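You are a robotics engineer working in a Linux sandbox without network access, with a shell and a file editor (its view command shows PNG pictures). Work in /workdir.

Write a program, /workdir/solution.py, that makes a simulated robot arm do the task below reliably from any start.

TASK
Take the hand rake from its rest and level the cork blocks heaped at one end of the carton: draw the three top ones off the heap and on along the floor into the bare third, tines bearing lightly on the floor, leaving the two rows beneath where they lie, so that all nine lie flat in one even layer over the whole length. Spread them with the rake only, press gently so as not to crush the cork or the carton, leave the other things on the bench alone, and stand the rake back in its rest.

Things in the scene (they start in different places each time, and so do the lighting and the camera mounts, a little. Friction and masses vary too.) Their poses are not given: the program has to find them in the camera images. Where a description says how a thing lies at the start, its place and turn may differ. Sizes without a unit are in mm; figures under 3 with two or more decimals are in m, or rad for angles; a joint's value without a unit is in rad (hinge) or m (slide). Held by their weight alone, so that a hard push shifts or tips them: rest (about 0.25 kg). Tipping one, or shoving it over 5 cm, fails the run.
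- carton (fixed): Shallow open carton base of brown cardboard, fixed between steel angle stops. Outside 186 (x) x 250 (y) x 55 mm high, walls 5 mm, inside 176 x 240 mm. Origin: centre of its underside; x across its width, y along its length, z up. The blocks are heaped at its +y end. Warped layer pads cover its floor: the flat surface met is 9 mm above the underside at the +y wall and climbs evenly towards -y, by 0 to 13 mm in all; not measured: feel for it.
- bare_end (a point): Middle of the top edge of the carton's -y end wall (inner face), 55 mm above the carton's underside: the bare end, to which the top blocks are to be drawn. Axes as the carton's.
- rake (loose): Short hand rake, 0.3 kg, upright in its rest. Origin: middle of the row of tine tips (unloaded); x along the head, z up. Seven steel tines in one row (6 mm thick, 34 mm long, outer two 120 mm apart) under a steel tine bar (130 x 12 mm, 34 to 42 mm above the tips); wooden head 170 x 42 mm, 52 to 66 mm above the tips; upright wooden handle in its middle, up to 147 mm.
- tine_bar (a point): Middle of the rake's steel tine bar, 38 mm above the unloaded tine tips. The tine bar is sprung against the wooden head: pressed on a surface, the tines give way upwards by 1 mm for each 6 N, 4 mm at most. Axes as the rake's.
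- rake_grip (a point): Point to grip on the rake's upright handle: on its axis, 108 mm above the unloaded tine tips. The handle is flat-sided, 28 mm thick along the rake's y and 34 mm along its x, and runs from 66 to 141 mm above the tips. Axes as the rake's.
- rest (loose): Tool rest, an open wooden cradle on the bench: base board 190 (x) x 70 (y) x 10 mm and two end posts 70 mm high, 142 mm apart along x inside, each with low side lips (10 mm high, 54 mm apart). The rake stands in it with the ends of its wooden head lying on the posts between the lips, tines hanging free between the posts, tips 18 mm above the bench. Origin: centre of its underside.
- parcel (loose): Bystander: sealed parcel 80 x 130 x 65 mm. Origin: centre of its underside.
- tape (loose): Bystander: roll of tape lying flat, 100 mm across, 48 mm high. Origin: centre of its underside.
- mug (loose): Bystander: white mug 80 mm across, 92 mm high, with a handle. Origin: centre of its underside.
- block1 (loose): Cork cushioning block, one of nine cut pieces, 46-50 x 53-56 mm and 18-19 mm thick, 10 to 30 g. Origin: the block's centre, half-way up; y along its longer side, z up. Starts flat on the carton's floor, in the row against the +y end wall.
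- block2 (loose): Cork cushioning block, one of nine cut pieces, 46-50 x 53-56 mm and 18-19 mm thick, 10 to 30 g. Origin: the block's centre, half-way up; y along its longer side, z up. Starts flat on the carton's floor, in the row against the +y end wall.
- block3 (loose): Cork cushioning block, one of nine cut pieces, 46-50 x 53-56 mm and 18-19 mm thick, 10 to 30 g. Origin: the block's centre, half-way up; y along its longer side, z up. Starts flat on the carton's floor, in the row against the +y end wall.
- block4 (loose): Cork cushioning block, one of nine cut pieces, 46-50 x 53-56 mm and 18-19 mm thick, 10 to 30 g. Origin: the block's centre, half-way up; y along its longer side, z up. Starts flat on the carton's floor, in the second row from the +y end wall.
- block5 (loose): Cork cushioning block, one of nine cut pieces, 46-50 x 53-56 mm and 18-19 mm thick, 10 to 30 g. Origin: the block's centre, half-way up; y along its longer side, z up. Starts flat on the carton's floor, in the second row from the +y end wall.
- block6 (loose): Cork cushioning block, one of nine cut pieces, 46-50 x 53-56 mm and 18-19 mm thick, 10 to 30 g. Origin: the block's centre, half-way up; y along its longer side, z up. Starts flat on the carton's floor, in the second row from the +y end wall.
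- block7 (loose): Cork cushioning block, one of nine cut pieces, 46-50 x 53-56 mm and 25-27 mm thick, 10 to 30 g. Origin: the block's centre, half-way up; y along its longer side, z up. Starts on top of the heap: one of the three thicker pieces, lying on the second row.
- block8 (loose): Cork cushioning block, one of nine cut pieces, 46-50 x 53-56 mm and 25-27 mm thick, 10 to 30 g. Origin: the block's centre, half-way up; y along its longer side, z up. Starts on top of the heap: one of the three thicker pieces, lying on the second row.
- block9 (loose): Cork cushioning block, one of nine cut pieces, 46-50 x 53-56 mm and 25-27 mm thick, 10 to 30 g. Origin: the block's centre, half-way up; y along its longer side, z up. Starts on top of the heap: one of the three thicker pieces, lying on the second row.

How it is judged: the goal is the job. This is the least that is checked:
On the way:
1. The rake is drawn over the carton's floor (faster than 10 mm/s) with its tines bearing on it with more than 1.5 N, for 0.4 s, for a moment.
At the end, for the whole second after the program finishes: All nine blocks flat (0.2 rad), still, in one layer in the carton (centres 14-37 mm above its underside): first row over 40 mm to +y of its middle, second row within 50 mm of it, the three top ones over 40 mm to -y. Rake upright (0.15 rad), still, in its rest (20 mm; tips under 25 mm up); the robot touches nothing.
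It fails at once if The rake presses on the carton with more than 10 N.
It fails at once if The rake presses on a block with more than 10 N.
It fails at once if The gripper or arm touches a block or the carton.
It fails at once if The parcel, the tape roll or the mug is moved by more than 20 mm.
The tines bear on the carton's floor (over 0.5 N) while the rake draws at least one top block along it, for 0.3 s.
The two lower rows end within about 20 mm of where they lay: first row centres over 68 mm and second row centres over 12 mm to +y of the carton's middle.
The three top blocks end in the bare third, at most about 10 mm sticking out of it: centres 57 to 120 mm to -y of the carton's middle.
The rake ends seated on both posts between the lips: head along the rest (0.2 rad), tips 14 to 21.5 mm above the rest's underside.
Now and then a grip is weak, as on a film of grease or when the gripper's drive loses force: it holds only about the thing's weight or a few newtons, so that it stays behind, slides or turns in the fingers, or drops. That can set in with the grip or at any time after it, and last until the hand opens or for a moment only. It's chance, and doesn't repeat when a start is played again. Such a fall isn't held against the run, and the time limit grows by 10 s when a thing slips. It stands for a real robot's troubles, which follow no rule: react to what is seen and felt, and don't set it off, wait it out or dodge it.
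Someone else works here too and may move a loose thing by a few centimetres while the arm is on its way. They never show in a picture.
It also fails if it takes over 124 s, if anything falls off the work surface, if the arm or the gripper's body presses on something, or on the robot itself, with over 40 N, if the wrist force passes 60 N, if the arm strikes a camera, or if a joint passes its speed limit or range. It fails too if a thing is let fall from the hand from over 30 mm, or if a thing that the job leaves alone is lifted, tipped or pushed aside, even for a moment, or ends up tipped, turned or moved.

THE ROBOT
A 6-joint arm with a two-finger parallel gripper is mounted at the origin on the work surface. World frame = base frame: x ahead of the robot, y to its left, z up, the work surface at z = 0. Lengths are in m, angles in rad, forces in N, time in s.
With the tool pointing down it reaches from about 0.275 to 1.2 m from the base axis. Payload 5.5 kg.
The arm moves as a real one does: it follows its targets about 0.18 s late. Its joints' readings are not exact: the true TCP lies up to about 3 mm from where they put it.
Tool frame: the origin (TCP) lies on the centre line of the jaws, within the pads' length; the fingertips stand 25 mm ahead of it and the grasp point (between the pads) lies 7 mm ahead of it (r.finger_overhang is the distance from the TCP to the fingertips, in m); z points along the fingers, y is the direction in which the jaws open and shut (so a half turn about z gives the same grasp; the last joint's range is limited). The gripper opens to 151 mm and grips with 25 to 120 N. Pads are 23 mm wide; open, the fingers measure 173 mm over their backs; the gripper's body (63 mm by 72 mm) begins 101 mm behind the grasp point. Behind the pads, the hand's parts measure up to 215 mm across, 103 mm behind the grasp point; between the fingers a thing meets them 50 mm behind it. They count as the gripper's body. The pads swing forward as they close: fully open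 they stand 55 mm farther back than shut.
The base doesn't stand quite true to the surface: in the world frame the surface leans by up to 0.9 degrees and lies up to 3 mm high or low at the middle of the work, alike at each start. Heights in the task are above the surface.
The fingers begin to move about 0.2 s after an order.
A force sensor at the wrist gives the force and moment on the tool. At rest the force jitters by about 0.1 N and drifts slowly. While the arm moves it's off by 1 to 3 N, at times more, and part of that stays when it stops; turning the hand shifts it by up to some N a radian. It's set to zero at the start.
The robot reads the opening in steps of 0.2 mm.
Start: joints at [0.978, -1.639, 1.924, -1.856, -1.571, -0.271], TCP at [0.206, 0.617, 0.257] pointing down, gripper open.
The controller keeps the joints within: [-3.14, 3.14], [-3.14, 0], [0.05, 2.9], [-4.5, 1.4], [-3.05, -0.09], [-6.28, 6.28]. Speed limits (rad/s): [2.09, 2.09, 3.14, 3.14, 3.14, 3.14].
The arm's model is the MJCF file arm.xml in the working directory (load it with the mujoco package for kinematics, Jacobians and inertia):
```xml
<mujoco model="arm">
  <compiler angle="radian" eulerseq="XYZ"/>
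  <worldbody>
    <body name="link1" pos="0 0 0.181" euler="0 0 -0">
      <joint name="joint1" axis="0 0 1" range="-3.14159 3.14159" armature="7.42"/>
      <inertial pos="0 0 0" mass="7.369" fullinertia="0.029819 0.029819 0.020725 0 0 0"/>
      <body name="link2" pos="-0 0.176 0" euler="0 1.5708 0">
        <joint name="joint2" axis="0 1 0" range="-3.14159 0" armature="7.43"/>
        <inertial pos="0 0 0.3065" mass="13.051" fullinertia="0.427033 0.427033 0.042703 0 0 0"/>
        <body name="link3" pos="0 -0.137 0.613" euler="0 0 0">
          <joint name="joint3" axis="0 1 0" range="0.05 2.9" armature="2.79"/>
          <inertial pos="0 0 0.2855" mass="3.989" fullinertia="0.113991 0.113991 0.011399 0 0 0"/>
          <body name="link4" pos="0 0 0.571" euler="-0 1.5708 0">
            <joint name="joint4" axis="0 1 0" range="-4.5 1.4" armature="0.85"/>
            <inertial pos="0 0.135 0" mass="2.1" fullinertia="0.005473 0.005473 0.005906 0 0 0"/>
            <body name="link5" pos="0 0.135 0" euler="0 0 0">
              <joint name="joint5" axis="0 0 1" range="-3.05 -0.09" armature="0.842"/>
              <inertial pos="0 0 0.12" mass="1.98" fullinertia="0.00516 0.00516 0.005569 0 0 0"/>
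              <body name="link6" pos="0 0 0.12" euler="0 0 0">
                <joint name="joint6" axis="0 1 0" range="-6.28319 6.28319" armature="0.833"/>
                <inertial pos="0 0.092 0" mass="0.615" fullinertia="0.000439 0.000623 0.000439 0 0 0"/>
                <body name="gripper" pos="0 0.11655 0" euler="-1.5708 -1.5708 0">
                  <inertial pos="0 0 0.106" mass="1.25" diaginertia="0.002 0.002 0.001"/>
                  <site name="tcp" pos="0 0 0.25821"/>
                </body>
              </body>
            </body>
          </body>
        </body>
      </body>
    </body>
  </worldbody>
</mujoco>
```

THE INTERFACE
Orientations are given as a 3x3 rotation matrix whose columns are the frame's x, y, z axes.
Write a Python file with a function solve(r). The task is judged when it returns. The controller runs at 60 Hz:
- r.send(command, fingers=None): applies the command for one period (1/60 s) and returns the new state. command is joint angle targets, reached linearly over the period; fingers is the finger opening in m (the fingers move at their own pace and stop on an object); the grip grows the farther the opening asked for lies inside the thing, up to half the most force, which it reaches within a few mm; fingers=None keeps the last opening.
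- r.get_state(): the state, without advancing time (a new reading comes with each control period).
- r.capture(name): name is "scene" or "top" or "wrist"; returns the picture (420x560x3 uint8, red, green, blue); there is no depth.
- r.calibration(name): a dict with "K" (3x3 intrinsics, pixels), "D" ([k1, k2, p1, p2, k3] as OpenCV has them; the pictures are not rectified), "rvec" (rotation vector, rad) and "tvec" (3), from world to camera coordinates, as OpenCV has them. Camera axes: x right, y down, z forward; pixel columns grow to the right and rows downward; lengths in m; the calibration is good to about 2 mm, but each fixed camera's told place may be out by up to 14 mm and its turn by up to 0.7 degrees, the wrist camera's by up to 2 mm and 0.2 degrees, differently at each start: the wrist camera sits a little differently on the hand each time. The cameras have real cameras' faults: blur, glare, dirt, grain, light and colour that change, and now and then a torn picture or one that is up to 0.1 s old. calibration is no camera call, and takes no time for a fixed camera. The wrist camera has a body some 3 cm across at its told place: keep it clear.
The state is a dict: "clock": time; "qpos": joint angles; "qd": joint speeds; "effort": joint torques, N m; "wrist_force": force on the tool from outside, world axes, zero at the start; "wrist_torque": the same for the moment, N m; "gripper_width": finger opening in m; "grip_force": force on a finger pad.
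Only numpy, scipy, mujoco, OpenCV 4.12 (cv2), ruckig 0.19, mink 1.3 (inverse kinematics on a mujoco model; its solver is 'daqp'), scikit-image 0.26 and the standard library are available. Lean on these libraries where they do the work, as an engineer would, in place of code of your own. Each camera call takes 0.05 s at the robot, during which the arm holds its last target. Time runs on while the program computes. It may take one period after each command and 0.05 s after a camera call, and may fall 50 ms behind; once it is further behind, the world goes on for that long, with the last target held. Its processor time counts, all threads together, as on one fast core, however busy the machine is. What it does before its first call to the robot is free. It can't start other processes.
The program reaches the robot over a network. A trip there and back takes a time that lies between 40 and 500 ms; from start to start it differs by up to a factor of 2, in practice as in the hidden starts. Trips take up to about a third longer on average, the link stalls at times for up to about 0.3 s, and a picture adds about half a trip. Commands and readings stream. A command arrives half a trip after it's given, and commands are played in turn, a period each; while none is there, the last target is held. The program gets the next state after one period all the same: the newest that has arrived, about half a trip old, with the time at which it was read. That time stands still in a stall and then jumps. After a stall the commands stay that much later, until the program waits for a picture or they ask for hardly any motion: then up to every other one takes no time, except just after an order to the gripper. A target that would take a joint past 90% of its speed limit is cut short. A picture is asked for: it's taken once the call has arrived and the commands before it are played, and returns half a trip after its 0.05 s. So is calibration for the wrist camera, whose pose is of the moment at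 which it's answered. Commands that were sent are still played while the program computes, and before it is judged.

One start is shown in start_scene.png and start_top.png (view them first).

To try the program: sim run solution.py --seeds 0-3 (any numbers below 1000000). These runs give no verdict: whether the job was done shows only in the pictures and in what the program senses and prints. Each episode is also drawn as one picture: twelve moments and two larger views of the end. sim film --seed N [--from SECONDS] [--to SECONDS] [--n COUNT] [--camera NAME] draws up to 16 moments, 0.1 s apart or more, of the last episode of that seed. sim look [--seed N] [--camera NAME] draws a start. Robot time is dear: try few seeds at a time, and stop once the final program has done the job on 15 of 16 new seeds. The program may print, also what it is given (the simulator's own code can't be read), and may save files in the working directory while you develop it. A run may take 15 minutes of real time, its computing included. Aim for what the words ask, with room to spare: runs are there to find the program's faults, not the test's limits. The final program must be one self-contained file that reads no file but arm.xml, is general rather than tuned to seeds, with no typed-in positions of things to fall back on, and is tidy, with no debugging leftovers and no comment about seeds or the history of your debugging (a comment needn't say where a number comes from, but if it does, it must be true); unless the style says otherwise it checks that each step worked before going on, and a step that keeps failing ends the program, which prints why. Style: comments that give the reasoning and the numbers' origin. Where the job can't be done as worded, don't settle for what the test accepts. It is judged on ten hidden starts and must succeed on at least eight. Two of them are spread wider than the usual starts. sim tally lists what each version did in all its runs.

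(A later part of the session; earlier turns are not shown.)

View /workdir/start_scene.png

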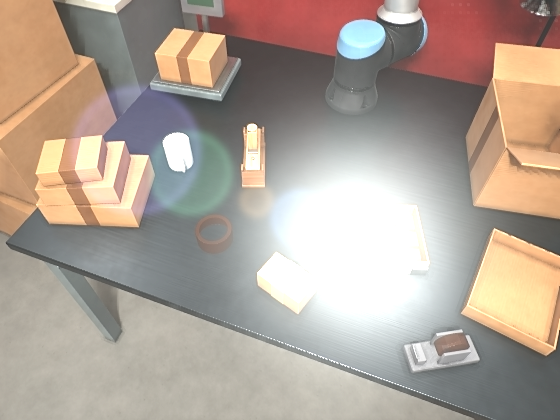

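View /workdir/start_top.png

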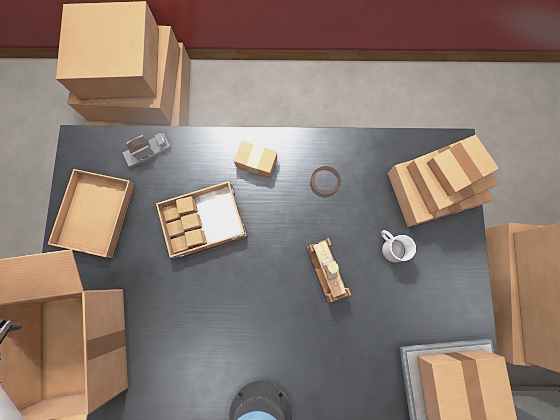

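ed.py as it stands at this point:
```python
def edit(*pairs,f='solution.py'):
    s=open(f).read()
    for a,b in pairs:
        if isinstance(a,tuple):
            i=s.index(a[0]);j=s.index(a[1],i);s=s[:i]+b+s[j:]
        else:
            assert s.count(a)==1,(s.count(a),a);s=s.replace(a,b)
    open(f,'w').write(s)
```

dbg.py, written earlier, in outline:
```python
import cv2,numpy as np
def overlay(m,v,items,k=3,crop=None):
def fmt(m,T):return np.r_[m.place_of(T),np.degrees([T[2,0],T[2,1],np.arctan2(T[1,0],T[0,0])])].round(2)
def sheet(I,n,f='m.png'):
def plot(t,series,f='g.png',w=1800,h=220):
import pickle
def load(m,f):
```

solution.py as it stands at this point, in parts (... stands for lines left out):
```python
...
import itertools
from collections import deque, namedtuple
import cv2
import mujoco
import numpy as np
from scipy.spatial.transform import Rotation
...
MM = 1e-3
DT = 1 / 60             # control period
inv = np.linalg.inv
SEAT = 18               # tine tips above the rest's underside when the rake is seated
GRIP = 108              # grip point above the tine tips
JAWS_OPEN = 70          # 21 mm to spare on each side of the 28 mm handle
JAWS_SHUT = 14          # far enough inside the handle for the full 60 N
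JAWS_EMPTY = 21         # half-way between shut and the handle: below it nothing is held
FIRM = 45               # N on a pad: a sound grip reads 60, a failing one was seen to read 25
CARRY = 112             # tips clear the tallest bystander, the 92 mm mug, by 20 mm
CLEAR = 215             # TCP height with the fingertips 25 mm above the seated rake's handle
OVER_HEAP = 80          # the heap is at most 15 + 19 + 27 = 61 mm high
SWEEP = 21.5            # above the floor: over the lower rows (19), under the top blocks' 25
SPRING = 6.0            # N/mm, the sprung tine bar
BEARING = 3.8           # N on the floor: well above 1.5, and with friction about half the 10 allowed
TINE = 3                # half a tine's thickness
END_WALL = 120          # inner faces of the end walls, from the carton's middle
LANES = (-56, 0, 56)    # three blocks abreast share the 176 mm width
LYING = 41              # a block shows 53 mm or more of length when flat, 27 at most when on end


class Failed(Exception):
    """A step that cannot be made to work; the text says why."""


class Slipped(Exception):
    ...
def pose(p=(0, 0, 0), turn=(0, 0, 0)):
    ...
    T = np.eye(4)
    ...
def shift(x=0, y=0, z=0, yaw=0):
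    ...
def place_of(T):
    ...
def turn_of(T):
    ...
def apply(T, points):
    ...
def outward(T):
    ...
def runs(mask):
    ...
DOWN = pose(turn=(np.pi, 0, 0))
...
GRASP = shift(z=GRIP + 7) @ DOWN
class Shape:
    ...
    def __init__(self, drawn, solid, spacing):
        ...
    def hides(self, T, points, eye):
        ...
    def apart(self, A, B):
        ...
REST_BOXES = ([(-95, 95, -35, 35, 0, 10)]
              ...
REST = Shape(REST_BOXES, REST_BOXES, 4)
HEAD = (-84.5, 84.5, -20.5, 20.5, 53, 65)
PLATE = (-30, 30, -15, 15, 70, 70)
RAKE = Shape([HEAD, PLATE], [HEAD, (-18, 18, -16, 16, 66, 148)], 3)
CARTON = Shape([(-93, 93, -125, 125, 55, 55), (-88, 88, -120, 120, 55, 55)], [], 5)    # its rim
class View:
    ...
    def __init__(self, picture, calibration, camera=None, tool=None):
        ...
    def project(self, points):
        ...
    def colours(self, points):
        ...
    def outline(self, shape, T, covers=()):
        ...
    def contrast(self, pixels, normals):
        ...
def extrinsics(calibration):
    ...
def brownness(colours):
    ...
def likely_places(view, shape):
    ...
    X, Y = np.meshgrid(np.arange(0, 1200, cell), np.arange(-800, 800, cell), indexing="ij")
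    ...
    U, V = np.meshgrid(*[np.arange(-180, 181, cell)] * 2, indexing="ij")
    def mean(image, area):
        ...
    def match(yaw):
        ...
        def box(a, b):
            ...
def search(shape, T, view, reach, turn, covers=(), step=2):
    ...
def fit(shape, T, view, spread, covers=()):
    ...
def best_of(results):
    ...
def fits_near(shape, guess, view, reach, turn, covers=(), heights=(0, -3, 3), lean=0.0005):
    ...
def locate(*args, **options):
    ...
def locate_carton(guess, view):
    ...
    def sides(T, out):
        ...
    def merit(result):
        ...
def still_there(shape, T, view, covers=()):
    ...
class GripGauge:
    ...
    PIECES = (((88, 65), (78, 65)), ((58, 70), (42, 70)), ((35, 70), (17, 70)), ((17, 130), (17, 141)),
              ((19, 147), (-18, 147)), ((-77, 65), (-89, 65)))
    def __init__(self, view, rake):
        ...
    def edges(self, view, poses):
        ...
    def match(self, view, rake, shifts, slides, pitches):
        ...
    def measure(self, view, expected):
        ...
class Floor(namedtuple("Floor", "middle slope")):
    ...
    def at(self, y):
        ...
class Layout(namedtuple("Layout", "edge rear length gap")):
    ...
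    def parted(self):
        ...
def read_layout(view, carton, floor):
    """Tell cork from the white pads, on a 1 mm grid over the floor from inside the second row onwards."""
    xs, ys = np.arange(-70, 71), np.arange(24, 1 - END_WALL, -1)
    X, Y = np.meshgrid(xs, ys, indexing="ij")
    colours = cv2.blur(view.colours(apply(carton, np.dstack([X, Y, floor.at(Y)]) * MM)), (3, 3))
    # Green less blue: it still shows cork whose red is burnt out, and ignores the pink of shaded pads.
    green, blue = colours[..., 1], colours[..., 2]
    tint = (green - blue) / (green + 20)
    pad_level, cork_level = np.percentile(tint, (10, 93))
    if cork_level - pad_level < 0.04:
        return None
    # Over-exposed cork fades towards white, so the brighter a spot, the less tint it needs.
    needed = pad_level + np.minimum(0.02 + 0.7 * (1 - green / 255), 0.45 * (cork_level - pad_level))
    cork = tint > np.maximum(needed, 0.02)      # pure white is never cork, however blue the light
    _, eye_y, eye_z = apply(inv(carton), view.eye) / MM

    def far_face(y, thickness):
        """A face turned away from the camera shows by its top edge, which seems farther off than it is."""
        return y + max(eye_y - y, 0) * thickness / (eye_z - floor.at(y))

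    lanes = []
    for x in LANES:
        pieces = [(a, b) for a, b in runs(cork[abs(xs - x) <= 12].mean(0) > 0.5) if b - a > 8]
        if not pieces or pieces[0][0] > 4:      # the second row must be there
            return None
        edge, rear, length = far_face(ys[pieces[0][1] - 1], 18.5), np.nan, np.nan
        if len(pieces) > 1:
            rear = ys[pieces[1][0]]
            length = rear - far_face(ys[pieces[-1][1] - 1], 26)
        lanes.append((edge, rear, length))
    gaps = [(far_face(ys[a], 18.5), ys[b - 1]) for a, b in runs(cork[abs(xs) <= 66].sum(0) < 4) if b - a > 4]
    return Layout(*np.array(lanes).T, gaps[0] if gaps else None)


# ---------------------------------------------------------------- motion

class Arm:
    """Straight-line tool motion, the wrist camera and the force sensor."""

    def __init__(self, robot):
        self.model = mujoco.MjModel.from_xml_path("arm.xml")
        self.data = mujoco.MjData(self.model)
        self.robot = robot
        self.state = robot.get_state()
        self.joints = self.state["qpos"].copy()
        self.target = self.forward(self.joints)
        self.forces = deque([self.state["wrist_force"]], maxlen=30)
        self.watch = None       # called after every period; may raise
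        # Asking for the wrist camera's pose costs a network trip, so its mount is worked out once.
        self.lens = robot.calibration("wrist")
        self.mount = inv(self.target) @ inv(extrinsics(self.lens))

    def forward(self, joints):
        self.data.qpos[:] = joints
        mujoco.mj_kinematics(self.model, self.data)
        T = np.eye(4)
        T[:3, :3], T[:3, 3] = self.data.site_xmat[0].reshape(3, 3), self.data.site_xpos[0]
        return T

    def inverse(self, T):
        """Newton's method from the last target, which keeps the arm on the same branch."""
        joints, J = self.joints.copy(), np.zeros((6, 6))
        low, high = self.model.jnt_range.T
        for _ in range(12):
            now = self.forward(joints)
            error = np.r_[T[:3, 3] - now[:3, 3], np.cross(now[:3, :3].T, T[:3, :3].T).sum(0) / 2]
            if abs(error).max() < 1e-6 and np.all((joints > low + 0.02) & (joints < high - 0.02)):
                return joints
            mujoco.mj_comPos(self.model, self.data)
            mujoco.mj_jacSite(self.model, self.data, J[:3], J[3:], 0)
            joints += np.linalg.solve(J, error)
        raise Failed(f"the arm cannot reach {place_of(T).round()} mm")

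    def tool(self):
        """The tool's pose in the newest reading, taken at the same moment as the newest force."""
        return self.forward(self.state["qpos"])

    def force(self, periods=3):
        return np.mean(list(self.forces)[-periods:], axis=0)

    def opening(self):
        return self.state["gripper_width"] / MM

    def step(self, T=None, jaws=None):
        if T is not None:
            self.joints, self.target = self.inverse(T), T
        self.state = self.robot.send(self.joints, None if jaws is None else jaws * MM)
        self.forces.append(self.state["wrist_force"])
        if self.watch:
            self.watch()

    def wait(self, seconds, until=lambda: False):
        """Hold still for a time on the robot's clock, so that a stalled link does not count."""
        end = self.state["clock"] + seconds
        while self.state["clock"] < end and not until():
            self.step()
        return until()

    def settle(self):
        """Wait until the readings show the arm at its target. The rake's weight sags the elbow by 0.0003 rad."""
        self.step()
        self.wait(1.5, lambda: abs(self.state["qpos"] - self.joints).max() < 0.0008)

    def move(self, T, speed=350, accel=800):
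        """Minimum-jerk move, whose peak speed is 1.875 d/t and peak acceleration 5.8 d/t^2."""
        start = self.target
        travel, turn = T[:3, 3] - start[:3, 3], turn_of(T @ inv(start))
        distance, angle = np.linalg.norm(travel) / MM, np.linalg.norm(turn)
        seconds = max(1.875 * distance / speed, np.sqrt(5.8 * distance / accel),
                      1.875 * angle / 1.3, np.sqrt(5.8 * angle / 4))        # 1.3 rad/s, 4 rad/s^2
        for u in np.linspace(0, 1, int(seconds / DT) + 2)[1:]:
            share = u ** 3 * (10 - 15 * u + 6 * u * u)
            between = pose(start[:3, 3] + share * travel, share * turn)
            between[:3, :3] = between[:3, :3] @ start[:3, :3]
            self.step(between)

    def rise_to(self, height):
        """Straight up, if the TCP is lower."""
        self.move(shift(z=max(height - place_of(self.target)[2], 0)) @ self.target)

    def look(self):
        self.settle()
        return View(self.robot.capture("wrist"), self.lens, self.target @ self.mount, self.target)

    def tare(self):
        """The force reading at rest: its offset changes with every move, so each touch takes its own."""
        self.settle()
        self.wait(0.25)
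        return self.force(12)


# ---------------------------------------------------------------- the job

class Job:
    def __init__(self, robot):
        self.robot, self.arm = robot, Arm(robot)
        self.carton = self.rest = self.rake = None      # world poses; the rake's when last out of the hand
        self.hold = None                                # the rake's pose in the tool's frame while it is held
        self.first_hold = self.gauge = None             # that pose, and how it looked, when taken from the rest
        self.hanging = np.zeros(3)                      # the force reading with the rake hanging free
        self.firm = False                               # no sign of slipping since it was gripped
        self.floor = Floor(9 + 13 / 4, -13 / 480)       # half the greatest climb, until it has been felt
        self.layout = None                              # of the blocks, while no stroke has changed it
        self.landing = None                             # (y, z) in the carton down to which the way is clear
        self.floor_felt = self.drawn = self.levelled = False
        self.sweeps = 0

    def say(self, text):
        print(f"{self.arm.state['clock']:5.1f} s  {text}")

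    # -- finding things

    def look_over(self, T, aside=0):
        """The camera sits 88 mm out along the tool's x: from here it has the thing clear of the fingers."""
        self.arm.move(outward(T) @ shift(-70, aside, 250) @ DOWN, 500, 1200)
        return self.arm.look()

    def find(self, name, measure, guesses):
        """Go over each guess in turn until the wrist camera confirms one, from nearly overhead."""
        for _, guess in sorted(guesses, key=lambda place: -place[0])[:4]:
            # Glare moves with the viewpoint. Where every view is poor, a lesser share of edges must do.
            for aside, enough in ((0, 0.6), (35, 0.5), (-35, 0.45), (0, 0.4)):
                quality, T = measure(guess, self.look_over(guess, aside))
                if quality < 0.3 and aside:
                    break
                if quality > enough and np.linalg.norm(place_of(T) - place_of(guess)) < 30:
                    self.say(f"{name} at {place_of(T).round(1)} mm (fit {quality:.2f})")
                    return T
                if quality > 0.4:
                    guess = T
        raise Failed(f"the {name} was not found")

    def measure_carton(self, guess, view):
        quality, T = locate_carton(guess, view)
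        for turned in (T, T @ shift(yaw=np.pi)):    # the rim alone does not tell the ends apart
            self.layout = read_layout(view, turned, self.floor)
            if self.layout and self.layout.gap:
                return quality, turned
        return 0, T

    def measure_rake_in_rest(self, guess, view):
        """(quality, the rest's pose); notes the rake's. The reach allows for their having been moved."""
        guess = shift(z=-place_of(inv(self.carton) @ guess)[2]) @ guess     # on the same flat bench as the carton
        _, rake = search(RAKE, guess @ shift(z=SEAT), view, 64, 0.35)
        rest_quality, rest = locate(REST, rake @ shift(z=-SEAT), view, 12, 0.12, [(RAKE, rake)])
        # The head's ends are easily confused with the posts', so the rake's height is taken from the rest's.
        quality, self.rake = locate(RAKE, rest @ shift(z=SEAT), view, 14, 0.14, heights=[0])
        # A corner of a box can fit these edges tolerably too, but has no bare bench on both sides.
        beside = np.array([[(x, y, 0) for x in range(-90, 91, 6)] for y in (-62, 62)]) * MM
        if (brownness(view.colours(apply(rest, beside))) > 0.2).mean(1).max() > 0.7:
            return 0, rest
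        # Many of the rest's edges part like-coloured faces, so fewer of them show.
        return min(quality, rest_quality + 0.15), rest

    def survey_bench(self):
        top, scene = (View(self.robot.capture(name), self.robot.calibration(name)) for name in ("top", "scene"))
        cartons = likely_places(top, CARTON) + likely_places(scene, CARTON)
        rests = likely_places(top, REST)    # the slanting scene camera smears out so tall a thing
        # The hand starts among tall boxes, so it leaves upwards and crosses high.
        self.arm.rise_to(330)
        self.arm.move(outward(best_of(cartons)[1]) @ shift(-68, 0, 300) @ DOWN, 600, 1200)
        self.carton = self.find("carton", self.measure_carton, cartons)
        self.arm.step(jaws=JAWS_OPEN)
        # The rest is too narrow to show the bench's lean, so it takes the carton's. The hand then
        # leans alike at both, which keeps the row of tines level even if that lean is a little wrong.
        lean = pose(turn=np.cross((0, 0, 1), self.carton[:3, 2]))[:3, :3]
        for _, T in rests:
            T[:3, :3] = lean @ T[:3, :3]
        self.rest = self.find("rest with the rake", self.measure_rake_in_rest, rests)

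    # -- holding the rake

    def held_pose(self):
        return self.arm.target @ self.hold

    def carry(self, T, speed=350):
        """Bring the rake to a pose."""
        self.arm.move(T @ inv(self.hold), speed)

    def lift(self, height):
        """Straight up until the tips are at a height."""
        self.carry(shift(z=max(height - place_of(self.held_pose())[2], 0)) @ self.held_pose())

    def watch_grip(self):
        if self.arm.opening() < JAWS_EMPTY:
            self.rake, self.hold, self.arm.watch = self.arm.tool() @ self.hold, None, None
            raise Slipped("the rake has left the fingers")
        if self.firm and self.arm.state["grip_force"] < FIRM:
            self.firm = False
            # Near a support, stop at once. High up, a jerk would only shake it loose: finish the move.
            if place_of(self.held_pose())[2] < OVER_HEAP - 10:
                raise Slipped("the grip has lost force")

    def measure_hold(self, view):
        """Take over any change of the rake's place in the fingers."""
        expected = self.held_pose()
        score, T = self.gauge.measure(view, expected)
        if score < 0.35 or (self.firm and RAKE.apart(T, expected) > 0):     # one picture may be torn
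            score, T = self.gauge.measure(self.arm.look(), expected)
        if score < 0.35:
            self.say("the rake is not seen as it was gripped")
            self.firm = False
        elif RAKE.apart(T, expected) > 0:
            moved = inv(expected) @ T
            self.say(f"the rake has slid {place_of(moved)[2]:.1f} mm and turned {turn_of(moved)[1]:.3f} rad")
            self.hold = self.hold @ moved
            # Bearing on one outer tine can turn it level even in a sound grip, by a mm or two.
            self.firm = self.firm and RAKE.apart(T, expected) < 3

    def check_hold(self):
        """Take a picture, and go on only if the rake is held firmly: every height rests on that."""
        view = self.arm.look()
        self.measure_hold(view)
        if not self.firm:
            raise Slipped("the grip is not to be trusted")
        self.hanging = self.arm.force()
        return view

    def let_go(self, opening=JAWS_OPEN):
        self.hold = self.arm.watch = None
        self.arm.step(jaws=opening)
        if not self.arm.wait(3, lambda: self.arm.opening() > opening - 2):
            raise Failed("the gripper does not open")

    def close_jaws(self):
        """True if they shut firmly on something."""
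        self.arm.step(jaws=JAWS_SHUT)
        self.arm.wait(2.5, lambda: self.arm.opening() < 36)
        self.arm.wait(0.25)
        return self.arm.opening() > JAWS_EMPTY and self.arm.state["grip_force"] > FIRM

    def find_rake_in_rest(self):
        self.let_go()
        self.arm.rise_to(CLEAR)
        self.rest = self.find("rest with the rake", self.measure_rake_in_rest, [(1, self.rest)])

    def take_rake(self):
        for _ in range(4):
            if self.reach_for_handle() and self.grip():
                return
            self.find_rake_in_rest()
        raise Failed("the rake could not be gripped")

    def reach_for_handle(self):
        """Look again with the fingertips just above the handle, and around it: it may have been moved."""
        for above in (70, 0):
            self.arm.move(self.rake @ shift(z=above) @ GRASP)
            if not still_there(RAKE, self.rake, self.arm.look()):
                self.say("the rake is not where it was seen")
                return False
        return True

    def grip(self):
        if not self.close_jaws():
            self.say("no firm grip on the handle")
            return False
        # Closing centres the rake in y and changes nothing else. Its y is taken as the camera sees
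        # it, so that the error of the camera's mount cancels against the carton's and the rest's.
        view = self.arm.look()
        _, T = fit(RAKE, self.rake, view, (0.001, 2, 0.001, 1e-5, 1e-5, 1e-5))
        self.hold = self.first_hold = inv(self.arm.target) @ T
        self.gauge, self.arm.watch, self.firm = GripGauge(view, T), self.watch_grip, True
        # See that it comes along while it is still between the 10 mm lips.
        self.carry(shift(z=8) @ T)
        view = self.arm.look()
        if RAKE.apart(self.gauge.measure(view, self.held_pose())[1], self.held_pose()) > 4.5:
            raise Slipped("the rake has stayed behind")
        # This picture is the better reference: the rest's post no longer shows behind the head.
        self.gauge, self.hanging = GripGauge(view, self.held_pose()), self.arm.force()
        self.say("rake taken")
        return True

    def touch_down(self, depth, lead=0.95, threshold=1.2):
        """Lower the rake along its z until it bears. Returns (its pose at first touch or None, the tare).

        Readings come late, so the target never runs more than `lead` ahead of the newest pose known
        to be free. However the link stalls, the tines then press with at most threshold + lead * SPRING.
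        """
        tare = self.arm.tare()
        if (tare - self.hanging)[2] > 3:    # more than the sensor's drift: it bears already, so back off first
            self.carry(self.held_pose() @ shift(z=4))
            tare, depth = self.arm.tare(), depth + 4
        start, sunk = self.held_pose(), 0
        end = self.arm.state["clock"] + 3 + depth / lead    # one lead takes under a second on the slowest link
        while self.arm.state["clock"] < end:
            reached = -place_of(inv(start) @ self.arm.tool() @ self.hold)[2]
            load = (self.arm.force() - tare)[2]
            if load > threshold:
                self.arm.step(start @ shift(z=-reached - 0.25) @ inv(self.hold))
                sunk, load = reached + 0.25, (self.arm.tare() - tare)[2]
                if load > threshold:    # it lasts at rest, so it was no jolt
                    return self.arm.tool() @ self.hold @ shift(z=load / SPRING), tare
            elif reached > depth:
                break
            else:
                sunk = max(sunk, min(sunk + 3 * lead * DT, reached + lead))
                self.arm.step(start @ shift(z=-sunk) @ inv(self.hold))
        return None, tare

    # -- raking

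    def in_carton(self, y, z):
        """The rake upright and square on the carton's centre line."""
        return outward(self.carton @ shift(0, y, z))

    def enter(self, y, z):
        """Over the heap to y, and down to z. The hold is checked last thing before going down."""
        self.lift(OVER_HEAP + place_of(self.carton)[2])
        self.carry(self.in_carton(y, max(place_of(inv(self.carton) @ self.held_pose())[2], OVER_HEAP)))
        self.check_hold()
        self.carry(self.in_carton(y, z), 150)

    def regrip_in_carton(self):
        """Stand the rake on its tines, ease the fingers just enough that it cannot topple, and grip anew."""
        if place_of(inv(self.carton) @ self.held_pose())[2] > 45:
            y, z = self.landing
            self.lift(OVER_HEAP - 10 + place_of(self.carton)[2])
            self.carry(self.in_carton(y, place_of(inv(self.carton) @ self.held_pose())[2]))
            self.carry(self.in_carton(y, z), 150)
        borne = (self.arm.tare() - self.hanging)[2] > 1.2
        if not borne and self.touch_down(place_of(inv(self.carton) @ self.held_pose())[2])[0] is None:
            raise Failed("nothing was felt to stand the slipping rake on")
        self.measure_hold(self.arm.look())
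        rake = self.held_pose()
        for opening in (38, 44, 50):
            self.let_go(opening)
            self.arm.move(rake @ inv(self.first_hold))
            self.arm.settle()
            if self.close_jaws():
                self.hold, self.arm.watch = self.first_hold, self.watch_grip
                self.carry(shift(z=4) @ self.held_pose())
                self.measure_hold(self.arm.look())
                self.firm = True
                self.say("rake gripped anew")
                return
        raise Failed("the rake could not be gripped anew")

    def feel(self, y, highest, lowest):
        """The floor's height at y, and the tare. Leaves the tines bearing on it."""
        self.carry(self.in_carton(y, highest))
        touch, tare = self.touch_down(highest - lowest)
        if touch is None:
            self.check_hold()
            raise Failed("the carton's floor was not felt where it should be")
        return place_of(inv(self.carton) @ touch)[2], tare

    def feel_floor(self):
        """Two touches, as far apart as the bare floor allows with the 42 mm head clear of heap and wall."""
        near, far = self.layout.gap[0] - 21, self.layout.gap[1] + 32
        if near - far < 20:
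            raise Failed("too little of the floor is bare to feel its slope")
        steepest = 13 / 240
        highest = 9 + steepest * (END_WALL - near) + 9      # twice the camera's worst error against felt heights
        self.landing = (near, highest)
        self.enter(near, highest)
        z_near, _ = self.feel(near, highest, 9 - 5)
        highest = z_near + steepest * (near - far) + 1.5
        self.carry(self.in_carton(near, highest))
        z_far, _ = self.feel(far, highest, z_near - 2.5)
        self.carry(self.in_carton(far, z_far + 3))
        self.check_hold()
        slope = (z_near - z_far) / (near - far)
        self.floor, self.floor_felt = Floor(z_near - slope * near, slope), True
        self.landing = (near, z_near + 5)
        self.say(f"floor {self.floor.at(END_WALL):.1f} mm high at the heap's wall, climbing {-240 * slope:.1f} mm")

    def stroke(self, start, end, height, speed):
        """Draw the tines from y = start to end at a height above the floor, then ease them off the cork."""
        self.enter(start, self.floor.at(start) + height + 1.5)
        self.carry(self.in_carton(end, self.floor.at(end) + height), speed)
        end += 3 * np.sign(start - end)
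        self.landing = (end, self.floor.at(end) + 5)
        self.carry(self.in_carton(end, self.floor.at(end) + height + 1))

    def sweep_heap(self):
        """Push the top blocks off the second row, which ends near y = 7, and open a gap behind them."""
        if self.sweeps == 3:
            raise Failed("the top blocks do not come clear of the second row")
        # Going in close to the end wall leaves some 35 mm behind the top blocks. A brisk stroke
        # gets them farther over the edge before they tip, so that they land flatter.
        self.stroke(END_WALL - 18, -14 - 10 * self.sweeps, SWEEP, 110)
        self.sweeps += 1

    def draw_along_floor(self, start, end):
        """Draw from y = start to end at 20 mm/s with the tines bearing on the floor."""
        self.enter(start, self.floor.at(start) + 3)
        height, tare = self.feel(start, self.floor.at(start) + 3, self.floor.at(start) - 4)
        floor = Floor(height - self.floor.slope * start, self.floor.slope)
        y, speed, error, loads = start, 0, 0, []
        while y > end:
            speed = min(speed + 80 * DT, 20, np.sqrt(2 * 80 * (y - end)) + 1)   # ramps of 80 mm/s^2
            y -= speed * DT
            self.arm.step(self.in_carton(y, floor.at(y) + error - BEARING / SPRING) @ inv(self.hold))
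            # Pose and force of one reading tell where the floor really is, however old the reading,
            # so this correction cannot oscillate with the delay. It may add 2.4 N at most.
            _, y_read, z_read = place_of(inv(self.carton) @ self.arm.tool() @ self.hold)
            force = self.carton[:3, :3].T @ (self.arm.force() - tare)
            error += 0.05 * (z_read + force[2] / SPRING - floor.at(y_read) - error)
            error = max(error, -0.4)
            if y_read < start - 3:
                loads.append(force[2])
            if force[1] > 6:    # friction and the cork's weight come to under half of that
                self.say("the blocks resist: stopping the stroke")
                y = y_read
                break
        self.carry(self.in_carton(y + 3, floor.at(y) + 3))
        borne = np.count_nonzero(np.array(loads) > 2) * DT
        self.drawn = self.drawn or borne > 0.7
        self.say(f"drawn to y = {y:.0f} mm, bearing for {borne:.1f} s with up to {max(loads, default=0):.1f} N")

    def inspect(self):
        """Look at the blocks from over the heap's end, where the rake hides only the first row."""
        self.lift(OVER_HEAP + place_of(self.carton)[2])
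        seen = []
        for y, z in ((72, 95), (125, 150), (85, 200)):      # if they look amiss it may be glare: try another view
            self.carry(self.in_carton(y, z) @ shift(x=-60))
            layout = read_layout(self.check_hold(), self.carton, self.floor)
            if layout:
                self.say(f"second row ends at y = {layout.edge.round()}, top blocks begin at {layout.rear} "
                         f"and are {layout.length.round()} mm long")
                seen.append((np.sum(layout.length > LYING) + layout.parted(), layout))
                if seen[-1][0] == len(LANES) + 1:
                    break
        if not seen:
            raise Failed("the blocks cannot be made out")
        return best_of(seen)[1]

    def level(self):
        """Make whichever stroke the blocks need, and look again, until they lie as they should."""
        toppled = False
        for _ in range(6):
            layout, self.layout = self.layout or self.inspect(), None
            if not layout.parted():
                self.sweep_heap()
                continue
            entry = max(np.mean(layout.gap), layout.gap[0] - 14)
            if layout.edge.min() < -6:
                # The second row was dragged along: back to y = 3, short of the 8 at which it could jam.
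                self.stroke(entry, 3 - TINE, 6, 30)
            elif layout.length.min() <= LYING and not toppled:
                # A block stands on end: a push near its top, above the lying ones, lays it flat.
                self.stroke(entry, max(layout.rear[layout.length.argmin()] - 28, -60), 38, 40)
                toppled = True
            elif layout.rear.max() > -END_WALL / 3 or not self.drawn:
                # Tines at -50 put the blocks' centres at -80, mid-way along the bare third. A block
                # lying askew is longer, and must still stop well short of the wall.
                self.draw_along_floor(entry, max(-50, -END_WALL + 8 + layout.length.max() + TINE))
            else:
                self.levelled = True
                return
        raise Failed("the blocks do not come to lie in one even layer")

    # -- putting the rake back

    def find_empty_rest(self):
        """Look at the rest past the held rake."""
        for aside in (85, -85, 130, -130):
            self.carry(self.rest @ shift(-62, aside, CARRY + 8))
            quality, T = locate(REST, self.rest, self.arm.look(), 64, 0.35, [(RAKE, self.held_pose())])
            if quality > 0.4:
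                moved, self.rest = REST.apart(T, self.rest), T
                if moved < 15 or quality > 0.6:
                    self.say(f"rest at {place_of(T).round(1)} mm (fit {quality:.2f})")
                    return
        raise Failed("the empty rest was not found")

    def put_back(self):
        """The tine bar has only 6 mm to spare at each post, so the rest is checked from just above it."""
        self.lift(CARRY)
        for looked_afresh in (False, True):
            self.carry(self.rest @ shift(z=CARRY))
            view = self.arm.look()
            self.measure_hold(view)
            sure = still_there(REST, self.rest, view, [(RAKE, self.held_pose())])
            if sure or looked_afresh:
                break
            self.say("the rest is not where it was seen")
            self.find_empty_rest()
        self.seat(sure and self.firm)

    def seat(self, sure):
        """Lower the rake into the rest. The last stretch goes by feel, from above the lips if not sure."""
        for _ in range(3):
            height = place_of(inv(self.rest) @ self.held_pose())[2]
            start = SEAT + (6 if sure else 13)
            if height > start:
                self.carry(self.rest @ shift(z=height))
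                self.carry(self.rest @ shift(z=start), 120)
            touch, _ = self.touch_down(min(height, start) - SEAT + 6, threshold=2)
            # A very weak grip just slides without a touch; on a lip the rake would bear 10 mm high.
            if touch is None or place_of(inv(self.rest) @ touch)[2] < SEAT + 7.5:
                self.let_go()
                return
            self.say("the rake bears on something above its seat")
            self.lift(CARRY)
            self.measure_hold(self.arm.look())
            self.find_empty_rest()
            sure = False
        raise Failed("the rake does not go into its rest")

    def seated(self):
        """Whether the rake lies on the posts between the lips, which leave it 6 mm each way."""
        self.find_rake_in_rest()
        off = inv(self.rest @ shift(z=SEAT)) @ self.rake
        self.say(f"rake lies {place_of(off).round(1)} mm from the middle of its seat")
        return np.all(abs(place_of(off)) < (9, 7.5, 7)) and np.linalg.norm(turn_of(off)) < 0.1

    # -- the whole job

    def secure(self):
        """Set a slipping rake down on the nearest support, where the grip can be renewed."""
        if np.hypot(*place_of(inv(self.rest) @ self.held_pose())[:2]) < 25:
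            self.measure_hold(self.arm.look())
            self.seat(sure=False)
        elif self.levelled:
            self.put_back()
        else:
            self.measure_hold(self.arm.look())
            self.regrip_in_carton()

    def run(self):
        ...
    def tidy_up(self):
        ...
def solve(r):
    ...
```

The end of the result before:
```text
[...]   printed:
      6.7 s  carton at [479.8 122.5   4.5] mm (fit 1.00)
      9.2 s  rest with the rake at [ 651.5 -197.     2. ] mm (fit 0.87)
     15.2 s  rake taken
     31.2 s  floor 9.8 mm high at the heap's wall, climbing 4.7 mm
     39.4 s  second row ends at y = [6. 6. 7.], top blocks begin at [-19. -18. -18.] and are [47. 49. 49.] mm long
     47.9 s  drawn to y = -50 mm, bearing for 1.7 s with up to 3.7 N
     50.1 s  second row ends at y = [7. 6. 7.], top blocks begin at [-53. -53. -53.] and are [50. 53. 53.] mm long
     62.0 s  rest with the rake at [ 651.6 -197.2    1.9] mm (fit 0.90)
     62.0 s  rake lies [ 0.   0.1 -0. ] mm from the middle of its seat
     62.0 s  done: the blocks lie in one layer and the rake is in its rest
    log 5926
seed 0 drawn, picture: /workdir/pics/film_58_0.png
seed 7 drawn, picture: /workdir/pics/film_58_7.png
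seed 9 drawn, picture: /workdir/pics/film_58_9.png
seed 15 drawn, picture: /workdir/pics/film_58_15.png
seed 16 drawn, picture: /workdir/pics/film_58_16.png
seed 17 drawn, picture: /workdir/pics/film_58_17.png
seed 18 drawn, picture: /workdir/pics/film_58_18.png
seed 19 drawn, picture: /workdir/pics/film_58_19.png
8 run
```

```bash
cd /workdir; python - <<'E'
from ed import edit
edit(('''            if touch is None or place_of(inv(self.rest) @ touch)[2] < SEAT + 7.5:''','''            if not self.firm if touch is None else place_of(inv(self.rest) @ touch)[2] < SEAT + 7:'''),
("the rake bears on something above its seat","the rake does not bear where its seat should be"),
(('    def seated','    # -- the whole job'),'''    def seated(self):
        """Whether the rake lies between the lips, which leave it 6 mm each way. Its height was felt."""
        self.find_rake_in_rest()
        off = inv(self.rest) @ self.rake
        self.say(f"rake lies {place_of(off)[:2].round(1)} mm from the middle of its seat")
        return np.all(abs(place_of(off)[:2]) < 7.5) and abs(turn_of(off)[2]) < 0.1

'''),
('''            self.rake, self.hold, self.arm.watch = self.arm.tool() @ self.hold, None, None
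            raise Slipped("the rake has left the fingers")
''','''            into_rest = self.over_rest(self.arm.tool())
            self.hold = self.arm.watch = None
            if into_rest:
                raise Slipped("the rake has slid out of the fingers into its rest")
            raise Failed("the rake has fallen out of the fingers, and cannot be picked up lying")
'''),
('''    def watch_grip(self):
''','''    def over_rest(self, T):
        return np.hypot(*place_of(inv(self.rest) @ T)[:2]) < 25

    def watch_grip(self):
        """Runs every period while the rake is held."""
'''),
("if np.hypot(*place_of(inv(self.rest) @ self.held_pose())[:2]) < 25:","if self.over_rest(self.held_pose()):"),
("# a block shows 53 mm or more of length when flat, 27 at most when on end","# half-way between a block's length when it lies flat (55) and on end (27)"))
edit(('''            if not self.firm if touch is None else place_of(inv(self.rest) @ touch)[2] < SEAT + 7:''','''            down = (not self.firm) if touch is None else place_of(inv(self.rest) @ touch)[2] < SEAT + 7
            if down:'''))
E
cat > inj.txt <<'E'
PREFIX='inj'
S={'n':None,'done':set()}
def wrap(name,pre):
    o=getattr(Job,name)
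    def f(s,*a,**k):
        if name not in S['done']:S['done'].add(name);pre(s)
        return o(s,*a,**k)
    setattr(Job,name,f)
if 'move' in MODE:
    def a(s):d=shift(25,-20,0,.15);s.rest=s.rest@d;s.rake=s.rake@d
    def b(s):s.rest=s.rest@shift(-30,15,0,-.12)
    wrap('take_rake',a);wrap('put_back',b)
def HOOK(j,f):
    if j.hold is not None and S['n'] is None and j.floor_felt:
        x,y,z=place_of(inv(j.carton)@j.held_pose())
        if ('sweep' in MODE and z<50 and 40<y<70) or ('draw' in MODE and j.sweeps and z<25 and y<-22):S['n']=0;j.say('INJECT')
    if S['n'] is not None:
        S['n']+=1
        if S['n']==1:return .030
        if S['n']==12:return .014
    return f
E
(cat solution.py harness.txt; echo "MODE='move draw'"; cat inj.txt) > i1.py; (cat solution.py harness.txt; echo "MODE='sweep'"; cat inj.txt) > i2.py
sim run i1.py --seeds 20; sim run i2.py --seeds 21
cat > t_force.py <<'E'
import solution as m,glob,sys
from solution import *
from dbg import *
a=Arm.__new__(Arm);a.model=mujoco.MjModel.from_xml_path('arm.xml');a.data=mujoco.MjData(a.model)
for f in sorted(glob.glob(sys.argv[1])):
    L,P=pickle.load(open(f,'rb'));C=P[-1]['carton']
    X=np.array([place_of(inv(C)@a.forward(s['qpos'])@inv(GRASP)) for q,s in L]);F=np.array([s['wrist_force'] for q,s in L]);t=np.array([s['clock'] for q,s in L])
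    k=(abs(X[:,0])<20)&(abs(X[:,1])<120)&(X[:,2]<60)
    if k.any():
        G=np.linalg.norm(cv2.blur(F-np.median(F[k],0),(1,3)),axis=1)*k;print(f,'peak in carton %.1f N at %.1f s'%(G.max(),t[G.argmax()]))
E
python t_force.py 'data/[ri][un]*'
```

```text
seed 20: ran (83.98 s, 3.53 s of it while the program computed)
  peaks (forces smoothed over 0.04 s; joint_speed as a share of its limit): {'wrist_N': 8.32, 'joint_speed': 0.6}
  printed:
      6.2 s  carton at [550.4  94.1   4.6] mm (fit 0.98)
      8.4 s  rest with the rake at [ 478.4 -151.7    2.8] mm (fit 0.73)
     10.4 s  the rake is not where it was seen
     14.0 s  rest with the rake at [ 478.7 -151.3    4.5] mm (fit 0.94)
     20.0 s  rake taken
     35.0 s  floor 10.0 mm high at the heap's wall, climbing 5.3 mm
     43.2 s  second row ends at y = [7. 6. 8.], top blocks begin at [-17. -16. -17.] and are [48. 50. 49.] mm long
     50.0 s  INJECT
     50.4 s  the grip has lost force
     54.0 s  rake gripped anew
     56.6 s  second row ends at y = [7. 6. 8.], top blocks begin at [-39. -39. -38.] and are [49. 51. 51.] mm long
     64.8 s  drawn to y = -50 mm, bearing for 1.6 s with up to 3.9 N
     67.0 s  second row ends at y = [7. 6. 8.], top blocks begin at [-52. -52. -52.] and are [50. 54. 54.] mm long
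     70.0 s  the rest is not where it was seen
     71.9 s  rest at [ 478.5 -151.1    4.5] mm (fit 0.62)
     82.0 s  rest with the rake at [ 479.1 -151.6    3.9] mm (fit 0.94)
     82.0 s  rake lies [-0.3  0.8] mm from the middle of its seat
     82.0 s  done: the blocks lie in one layer and the rake is in its rest
    log 6852
seed 20 drawn, picture: /workdir/pics/film_59_20.png
1 run
seed 21: ran (64.18 s, 2.64 s of it while the program computed)
  peaks (forces smoothed over 0.04 s; joint_speed as a share of its limit): {'wrist_N': 7.45, 'joint_speed': 0.65}
  printed:
      7.0 s  carton at [525.  207.1   4.8] mm (fit 0.99)
     10.1 s  rest with the rake at [ 502.4 -186.1    4.3] mm (fit 0.95)
     17.2 s  rake taken
     33.4 s  floor 11.3 mm high at the heap's wall, climbing 8.0 mm
     38.5 s  INJECT
     39.1 s  the grip has lost force
     39.9 s  the rake has slid -5.5 mm and turned 0.000 rad
     44.4 s  rake gripped anew
     51.2 s  stopped: the blocks cannot be made out
    log 7722
seed 21 drawn, picture: /workdir/pics/film_60_21.png
1 run
data/inj_6852.pkl peak in carton 7.1 N at 52.2 s
data/inj_7722.pkl peak in carton 5.8 N at 41.5 s
data/run_2137.pkl peak in carton 5.0 N at 47.3 s
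data/run_2303.pkl peak in carton 4.2 N at 45.3 s
data/run_2510.pkl peak in carton 5.0 N at 47.6 s
data/run_2532.pkl peak in carton 4.2 N at 53.2 s
data/run_3234.pkl peak in carton 4.1 N at 30.6 s
data/run_3541.pkl peak in carton 4.2 N at 52.9 s
data/run_3621.pkl peak in carton 5.6 N at 54.7 s
data/run_3998.pkl peak in carton 4.7 N at 26.2 s
data/run_4244.pkl peak in carton 4.4 N at 39.3 s
data/run_5508.pkl peak in carton 4.7 N at 32.6 s
data/run_5560.pkl peak in carton 4.0 N at 51.3 s
data/run_5634.pkl peak in carton 5.1 N at 34.0 s
data/run_5926.pkl peak in carton 4.5 N at 30.6 s
data/run_6135.pkl peak in carton 4.5 N at 27.5 s
data/run_6427.pkl peak in carton 4.5 N at 41.8 s
data/run_6516.pkl peak in carton 4.1 N at 65.4 s
data/run_7092.pkl peak in carton 4.3 N at 45.7 s
data/run_9223.pkl peak in carton 4.1 N at 46.0 s
data/run_9592.pkl peak in carton 4.7 N at 35.8 s
```

View /workdir/pics/film_60_21.png

```bash
cd /workdir; python - <<'E'
from dbg import *
L,P=pickle.load(open('data/inj_7722.pkl','rb'))
sheet([p['im'][...,::-1] for p in P if 39<p['t']<52][:6],3)
E
```

View /workdir/m.png

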